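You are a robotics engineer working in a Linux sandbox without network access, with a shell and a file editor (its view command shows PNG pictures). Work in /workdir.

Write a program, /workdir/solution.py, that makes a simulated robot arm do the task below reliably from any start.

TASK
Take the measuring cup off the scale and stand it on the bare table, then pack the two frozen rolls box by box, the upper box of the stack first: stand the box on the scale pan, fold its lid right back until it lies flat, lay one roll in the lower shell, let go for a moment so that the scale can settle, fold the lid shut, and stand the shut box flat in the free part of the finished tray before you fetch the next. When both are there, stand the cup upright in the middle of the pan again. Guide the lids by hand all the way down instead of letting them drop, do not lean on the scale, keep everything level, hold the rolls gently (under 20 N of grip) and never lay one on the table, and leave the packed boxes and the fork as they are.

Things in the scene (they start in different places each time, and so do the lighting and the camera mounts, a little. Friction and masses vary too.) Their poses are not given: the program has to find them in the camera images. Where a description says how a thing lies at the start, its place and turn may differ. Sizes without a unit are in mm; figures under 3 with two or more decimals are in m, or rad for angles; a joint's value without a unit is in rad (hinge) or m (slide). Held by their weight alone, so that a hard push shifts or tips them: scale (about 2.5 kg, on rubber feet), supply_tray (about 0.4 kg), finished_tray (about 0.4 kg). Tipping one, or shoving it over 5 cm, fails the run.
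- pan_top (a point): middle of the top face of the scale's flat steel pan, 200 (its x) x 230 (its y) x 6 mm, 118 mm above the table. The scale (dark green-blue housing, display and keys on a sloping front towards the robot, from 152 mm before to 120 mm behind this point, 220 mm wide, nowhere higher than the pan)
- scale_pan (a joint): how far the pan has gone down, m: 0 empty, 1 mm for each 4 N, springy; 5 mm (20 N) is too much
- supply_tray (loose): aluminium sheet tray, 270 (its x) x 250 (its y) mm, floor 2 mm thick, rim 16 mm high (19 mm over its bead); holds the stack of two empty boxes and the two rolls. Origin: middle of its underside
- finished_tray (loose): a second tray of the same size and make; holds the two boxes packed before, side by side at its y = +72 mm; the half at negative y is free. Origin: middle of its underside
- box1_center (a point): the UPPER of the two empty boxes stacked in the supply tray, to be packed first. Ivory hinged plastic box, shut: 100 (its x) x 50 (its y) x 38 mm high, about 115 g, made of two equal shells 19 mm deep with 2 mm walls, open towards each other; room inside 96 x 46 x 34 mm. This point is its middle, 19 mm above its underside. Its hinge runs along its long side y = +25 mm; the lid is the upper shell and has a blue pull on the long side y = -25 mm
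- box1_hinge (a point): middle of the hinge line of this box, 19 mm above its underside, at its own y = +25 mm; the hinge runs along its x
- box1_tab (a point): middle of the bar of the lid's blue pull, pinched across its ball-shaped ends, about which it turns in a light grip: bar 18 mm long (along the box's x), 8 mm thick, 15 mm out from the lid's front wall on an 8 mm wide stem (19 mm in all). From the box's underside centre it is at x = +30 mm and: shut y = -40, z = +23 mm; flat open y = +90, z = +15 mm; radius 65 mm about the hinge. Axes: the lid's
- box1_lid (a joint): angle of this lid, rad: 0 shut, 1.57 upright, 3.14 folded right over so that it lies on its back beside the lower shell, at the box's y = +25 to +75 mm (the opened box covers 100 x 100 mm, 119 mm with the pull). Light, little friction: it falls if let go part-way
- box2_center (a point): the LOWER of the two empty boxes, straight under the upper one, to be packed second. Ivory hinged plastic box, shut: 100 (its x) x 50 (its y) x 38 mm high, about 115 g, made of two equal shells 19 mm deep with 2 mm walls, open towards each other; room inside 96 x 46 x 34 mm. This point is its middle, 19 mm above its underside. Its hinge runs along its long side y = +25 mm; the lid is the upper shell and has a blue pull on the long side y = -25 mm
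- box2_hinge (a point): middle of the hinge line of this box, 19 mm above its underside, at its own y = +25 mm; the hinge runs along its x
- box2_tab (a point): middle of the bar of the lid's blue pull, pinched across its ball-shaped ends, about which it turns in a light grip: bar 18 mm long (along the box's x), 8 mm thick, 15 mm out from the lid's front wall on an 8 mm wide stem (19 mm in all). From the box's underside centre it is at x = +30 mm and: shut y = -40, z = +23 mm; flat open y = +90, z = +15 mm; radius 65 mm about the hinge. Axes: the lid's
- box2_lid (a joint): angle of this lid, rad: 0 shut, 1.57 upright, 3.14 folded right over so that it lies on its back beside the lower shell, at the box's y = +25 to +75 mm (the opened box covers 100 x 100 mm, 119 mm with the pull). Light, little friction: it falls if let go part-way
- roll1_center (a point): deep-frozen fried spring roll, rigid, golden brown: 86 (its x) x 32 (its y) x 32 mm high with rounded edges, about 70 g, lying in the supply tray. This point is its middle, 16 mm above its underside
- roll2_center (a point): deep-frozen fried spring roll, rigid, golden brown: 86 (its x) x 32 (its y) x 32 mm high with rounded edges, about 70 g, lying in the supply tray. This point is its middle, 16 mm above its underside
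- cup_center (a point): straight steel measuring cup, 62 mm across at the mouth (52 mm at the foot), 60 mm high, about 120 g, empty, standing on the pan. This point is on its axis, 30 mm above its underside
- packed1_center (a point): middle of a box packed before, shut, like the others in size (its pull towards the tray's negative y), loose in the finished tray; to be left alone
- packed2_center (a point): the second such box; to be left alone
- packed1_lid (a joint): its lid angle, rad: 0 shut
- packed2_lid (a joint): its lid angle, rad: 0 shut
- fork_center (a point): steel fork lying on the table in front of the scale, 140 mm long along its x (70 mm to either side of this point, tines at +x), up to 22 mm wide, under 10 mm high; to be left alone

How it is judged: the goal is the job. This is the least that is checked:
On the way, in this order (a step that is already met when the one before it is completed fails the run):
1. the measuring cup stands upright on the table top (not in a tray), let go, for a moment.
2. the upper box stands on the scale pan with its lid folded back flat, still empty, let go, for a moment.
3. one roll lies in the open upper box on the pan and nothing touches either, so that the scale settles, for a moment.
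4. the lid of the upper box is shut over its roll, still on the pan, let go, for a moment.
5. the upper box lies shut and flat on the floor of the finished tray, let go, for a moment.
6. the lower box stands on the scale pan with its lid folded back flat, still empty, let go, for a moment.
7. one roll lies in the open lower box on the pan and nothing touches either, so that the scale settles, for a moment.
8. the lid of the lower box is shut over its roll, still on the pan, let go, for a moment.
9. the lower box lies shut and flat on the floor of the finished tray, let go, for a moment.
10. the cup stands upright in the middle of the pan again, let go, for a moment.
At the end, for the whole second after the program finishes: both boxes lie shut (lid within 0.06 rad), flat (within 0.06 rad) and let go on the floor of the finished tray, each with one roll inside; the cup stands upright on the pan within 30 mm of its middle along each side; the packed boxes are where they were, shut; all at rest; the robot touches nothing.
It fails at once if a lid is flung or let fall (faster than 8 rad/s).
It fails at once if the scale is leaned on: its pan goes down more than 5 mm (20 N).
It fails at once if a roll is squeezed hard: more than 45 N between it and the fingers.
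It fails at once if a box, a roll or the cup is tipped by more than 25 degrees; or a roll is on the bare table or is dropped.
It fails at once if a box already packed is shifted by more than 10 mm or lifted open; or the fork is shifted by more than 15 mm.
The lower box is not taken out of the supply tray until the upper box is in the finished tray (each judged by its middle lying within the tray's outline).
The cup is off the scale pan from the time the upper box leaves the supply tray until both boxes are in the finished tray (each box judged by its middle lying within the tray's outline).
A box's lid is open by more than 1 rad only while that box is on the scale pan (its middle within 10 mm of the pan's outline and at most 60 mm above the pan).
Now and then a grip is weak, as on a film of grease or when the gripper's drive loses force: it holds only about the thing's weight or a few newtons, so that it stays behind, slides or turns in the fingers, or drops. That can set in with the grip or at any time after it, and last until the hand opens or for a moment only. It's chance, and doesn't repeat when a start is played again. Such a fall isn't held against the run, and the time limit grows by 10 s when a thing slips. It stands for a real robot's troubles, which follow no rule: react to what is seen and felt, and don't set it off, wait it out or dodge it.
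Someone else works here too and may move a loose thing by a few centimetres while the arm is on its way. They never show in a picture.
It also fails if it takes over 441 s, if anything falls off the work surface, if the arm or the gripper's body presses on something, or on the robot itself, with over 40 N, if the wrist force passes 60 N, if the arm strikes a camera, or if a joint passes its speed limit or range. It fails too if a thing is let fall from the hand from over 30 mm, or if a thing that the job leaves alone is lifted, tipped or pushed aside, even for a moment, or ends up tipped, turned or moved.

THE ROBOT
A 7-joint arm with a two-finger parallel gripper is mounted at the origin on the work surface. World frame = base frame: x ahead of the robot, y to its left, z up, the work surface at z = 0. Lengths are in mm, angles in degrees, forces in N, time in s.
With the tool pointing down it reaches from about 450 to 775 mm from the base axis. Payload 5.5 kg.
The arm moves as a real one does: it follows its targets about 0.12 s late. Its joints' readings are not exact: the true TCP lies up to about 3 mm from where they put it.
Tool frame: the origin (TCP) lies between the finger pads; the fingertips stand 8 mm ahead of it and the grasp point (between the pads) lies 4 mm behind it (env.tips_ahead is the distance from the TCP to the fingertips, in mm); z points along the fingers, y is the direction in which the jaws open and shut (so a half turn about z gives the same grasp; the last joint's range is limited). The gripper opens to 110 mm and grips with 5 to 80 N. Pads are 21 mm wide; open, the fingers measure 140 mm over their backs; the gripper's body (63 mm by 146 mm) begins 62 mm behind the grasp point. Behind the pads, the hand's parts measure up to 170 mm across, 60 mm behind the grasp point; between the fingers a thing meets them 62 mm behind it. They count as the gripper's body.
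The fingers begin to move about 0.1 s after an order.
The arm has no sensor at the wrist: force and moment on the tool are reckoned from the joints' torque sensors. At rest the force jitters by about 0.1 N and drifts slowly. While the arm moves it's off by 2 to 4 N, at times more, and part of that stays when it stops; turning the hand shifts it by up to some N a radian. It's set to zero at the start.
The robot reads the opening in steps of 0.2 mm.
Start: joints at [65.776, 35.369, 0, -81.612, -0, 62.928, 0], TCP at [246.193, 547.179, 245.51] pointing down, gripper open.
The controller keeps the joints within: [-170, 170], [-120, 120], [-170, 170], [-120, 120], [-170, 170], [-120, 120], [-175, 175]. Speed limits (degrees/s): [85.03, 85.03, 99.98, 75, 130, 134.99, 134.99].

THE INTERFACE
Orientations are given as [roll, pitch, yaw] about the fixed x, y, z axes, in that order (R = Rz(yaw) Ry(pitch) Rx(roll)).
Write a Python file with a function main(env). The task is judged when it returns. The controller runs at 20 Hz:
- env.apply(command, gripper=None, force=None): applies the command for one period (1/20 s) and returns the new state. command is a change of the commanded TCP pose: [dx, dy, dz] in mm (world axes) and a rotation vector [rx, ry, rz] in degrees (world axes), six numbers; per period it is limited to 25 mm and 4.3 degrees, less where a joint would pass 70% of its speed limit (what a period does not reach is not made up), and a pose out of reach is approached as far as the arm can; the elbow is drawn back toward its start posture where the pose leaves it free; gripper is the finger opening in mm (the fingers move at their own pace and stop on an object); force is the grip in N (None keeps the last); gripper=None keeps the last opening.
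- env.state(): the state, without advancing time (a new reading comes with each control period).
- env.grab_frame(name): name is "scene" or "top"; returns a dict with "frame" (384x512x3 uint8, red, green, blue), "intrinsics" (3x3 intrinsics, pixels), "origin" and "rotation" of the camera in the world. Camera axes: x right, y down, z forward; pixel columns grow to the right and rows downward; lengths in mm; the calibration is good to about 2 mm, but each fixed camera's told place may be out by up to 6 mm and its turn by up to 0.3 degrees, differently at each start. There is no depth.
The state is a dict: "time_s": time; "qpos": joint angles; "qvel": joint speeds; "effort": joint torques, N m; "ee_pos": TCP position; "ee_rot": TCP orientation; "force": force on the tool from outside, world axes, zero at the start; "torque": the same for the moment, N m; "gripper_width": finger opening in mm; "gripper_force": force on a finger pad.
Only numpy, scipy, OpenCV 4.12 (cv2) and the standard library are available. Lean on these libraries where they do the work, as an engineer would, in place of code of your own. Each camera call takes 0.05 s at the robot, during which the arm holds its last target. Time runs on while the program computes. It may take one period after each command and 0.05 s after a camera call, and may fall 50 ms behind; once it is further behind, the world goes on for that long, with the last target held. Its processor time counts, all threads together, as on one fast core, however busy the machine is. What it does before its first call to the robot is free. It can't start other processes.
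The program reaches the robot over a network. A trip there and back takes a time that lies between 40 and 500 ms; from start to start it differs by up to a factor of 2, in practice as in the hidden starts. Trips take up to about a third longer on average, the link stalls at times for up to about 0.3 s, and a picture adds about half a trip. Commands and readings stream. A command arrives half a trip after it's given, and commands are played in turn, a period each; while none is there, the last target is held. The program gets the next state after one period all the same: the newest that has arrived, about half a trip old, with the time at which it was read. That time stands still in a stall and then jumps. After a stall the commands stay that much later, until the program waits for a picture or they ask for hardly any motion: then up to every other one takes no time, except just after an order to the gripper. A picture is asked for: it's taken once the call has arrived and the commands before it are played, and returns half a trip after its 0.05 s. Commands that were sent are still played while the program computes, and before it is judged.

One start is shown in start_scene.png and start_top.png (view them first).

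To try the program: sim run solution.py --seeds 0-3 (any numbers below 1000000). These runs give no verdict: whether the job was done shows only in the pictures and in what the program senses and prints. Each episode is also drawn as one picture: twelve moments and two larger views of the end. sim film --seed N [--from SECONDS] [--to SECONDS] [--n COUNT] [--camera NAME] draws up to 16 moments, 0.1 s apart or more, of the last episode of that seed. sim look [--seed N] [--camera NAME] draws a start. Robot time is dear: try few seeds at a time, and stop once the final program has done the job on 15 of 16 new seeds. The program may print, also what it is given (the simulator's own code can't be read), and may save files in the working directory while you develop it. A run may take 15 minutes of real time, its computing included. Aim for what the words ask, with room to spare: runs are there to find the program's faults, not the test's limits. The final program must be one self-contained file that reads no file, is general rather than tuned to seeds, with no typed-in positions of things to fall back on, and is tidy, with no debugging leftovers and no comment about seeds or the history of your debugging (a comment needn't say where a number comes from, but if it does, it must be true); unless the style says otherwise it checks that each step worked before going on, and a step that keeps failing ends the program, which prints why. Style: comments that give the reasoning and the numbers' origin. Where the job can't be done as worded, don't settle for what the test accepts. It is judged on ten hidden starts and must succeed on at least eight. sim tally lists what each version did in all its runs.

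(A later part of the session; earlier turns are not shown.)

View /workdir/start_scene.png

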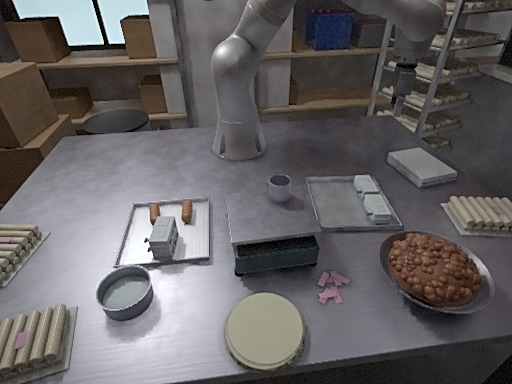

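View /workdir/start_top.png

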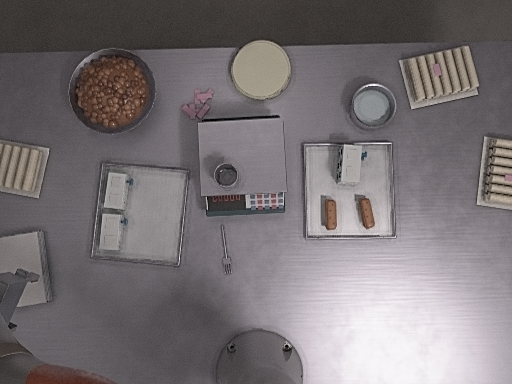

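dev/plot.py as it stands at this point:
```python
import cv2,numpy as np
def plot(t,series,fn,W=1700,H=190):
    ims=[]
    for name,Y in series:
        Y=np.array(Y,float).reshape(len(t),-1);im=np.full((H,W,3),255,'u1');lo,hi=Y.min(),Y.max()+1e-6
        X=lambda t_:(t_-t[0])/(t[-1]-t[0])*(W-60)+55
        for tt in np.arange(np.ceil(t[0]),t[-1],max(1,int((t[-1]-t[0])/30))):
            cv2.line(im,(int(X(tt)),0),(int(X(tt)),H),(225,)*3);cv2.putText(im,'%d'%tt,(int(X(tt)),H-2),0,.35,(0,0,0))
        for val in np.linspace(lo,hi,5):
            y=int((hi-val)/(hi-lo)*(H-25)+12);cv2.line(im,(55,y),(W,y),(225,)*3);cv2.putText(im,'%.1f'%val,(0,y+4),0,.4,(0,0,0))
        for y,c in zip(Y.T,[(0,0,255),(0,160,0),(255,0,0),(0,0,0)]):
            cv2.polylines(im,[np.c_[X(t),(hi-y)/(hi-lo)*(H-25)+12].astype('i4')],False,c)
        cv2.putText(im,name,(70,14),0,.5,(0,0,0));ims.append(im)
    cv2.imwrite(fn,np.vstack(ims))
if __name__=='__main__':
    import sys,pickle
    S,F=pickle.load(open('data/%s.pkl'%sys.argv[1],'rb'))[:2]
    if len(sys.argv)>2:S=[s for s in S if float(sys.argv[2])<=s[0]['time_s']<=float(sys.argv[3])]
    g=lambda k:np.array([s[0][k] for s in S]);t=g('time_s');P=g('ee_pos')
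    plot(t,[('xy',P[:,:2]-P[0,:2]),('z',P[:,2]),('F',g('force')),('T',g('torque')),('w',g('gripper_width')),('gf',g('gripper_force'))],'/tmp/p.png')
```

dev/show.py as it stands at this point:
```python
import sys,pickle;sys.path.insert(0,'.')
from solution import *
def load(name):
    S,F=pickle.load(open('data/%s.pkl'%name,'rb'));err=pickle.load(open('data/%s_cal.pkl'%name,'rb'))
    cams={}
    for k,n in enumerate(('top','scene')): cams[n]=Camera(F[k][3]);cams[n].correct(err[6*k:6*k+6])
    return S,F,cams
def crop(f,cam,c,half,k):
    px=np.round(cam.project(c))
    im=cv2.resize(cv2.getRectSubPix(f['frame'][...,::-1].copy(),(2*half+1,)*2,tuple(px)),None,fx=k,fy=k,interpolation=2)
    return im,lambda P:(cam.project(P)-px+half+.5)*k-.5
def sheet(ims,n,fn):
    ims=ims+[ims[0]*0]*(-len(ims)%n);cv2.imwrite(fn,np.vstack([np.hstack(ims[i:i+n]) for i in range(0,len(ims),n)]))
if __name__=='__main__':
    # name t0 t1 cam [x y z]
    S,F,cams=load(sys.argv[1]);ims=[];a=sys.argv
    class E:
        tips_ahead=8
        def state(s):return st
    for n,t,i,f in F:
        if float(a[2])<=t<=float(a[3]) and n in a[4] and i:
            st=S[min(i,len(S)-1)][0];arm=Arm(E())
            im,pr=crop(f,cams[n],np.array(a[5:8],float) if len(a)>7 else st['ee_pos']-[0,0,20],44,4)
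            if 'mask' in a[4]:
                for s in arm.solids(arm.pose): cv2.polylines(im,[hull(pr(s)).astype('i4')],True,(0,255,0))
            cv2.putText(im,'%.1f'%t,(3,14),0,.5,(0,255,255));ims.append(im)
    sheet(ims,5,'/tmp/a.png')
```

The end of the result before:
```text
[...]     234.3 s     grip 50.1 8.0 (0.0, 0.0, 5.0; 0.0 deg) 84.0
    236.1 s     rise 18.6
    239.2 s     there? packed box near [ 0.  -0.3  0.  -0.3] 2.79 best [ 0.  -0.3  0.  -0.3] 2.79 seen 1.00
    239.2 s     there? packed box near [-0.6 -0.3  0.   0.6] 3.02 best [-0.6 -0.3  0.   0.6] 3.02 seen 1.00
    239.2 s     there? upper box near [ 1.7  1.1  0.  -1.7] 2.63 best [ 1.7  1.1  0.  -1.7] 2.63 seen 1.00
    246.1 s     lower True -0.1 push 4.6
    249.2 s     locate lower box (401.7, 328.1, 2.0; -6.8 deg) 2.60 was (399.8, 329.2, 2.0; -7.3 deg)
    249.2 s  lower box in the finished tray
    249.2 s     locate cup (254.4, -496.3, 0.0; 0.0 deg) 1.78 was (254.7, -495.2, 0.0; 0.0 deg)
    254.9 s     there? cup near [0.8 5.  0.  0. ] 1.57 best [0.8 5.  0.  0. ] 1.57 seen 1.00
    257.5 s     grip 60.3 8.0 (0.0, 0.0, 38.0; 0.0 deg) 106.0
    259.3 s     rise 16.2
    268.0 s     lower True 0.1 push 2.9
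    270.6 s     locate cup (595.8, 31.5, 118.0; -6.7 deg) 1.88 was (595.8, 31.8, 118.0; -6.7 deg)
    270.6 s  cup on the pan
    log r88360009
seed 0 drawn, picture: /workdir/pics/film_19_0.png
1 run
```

View /workdir/pics/film_19_0.png

```bash
cd /workdir; python3 dev/plot.py r88360009 60 153; python3 dev/show.py r88360009 62 129 scene 593 20 135
```

View /tmp/p.png

View /tmp/a.png

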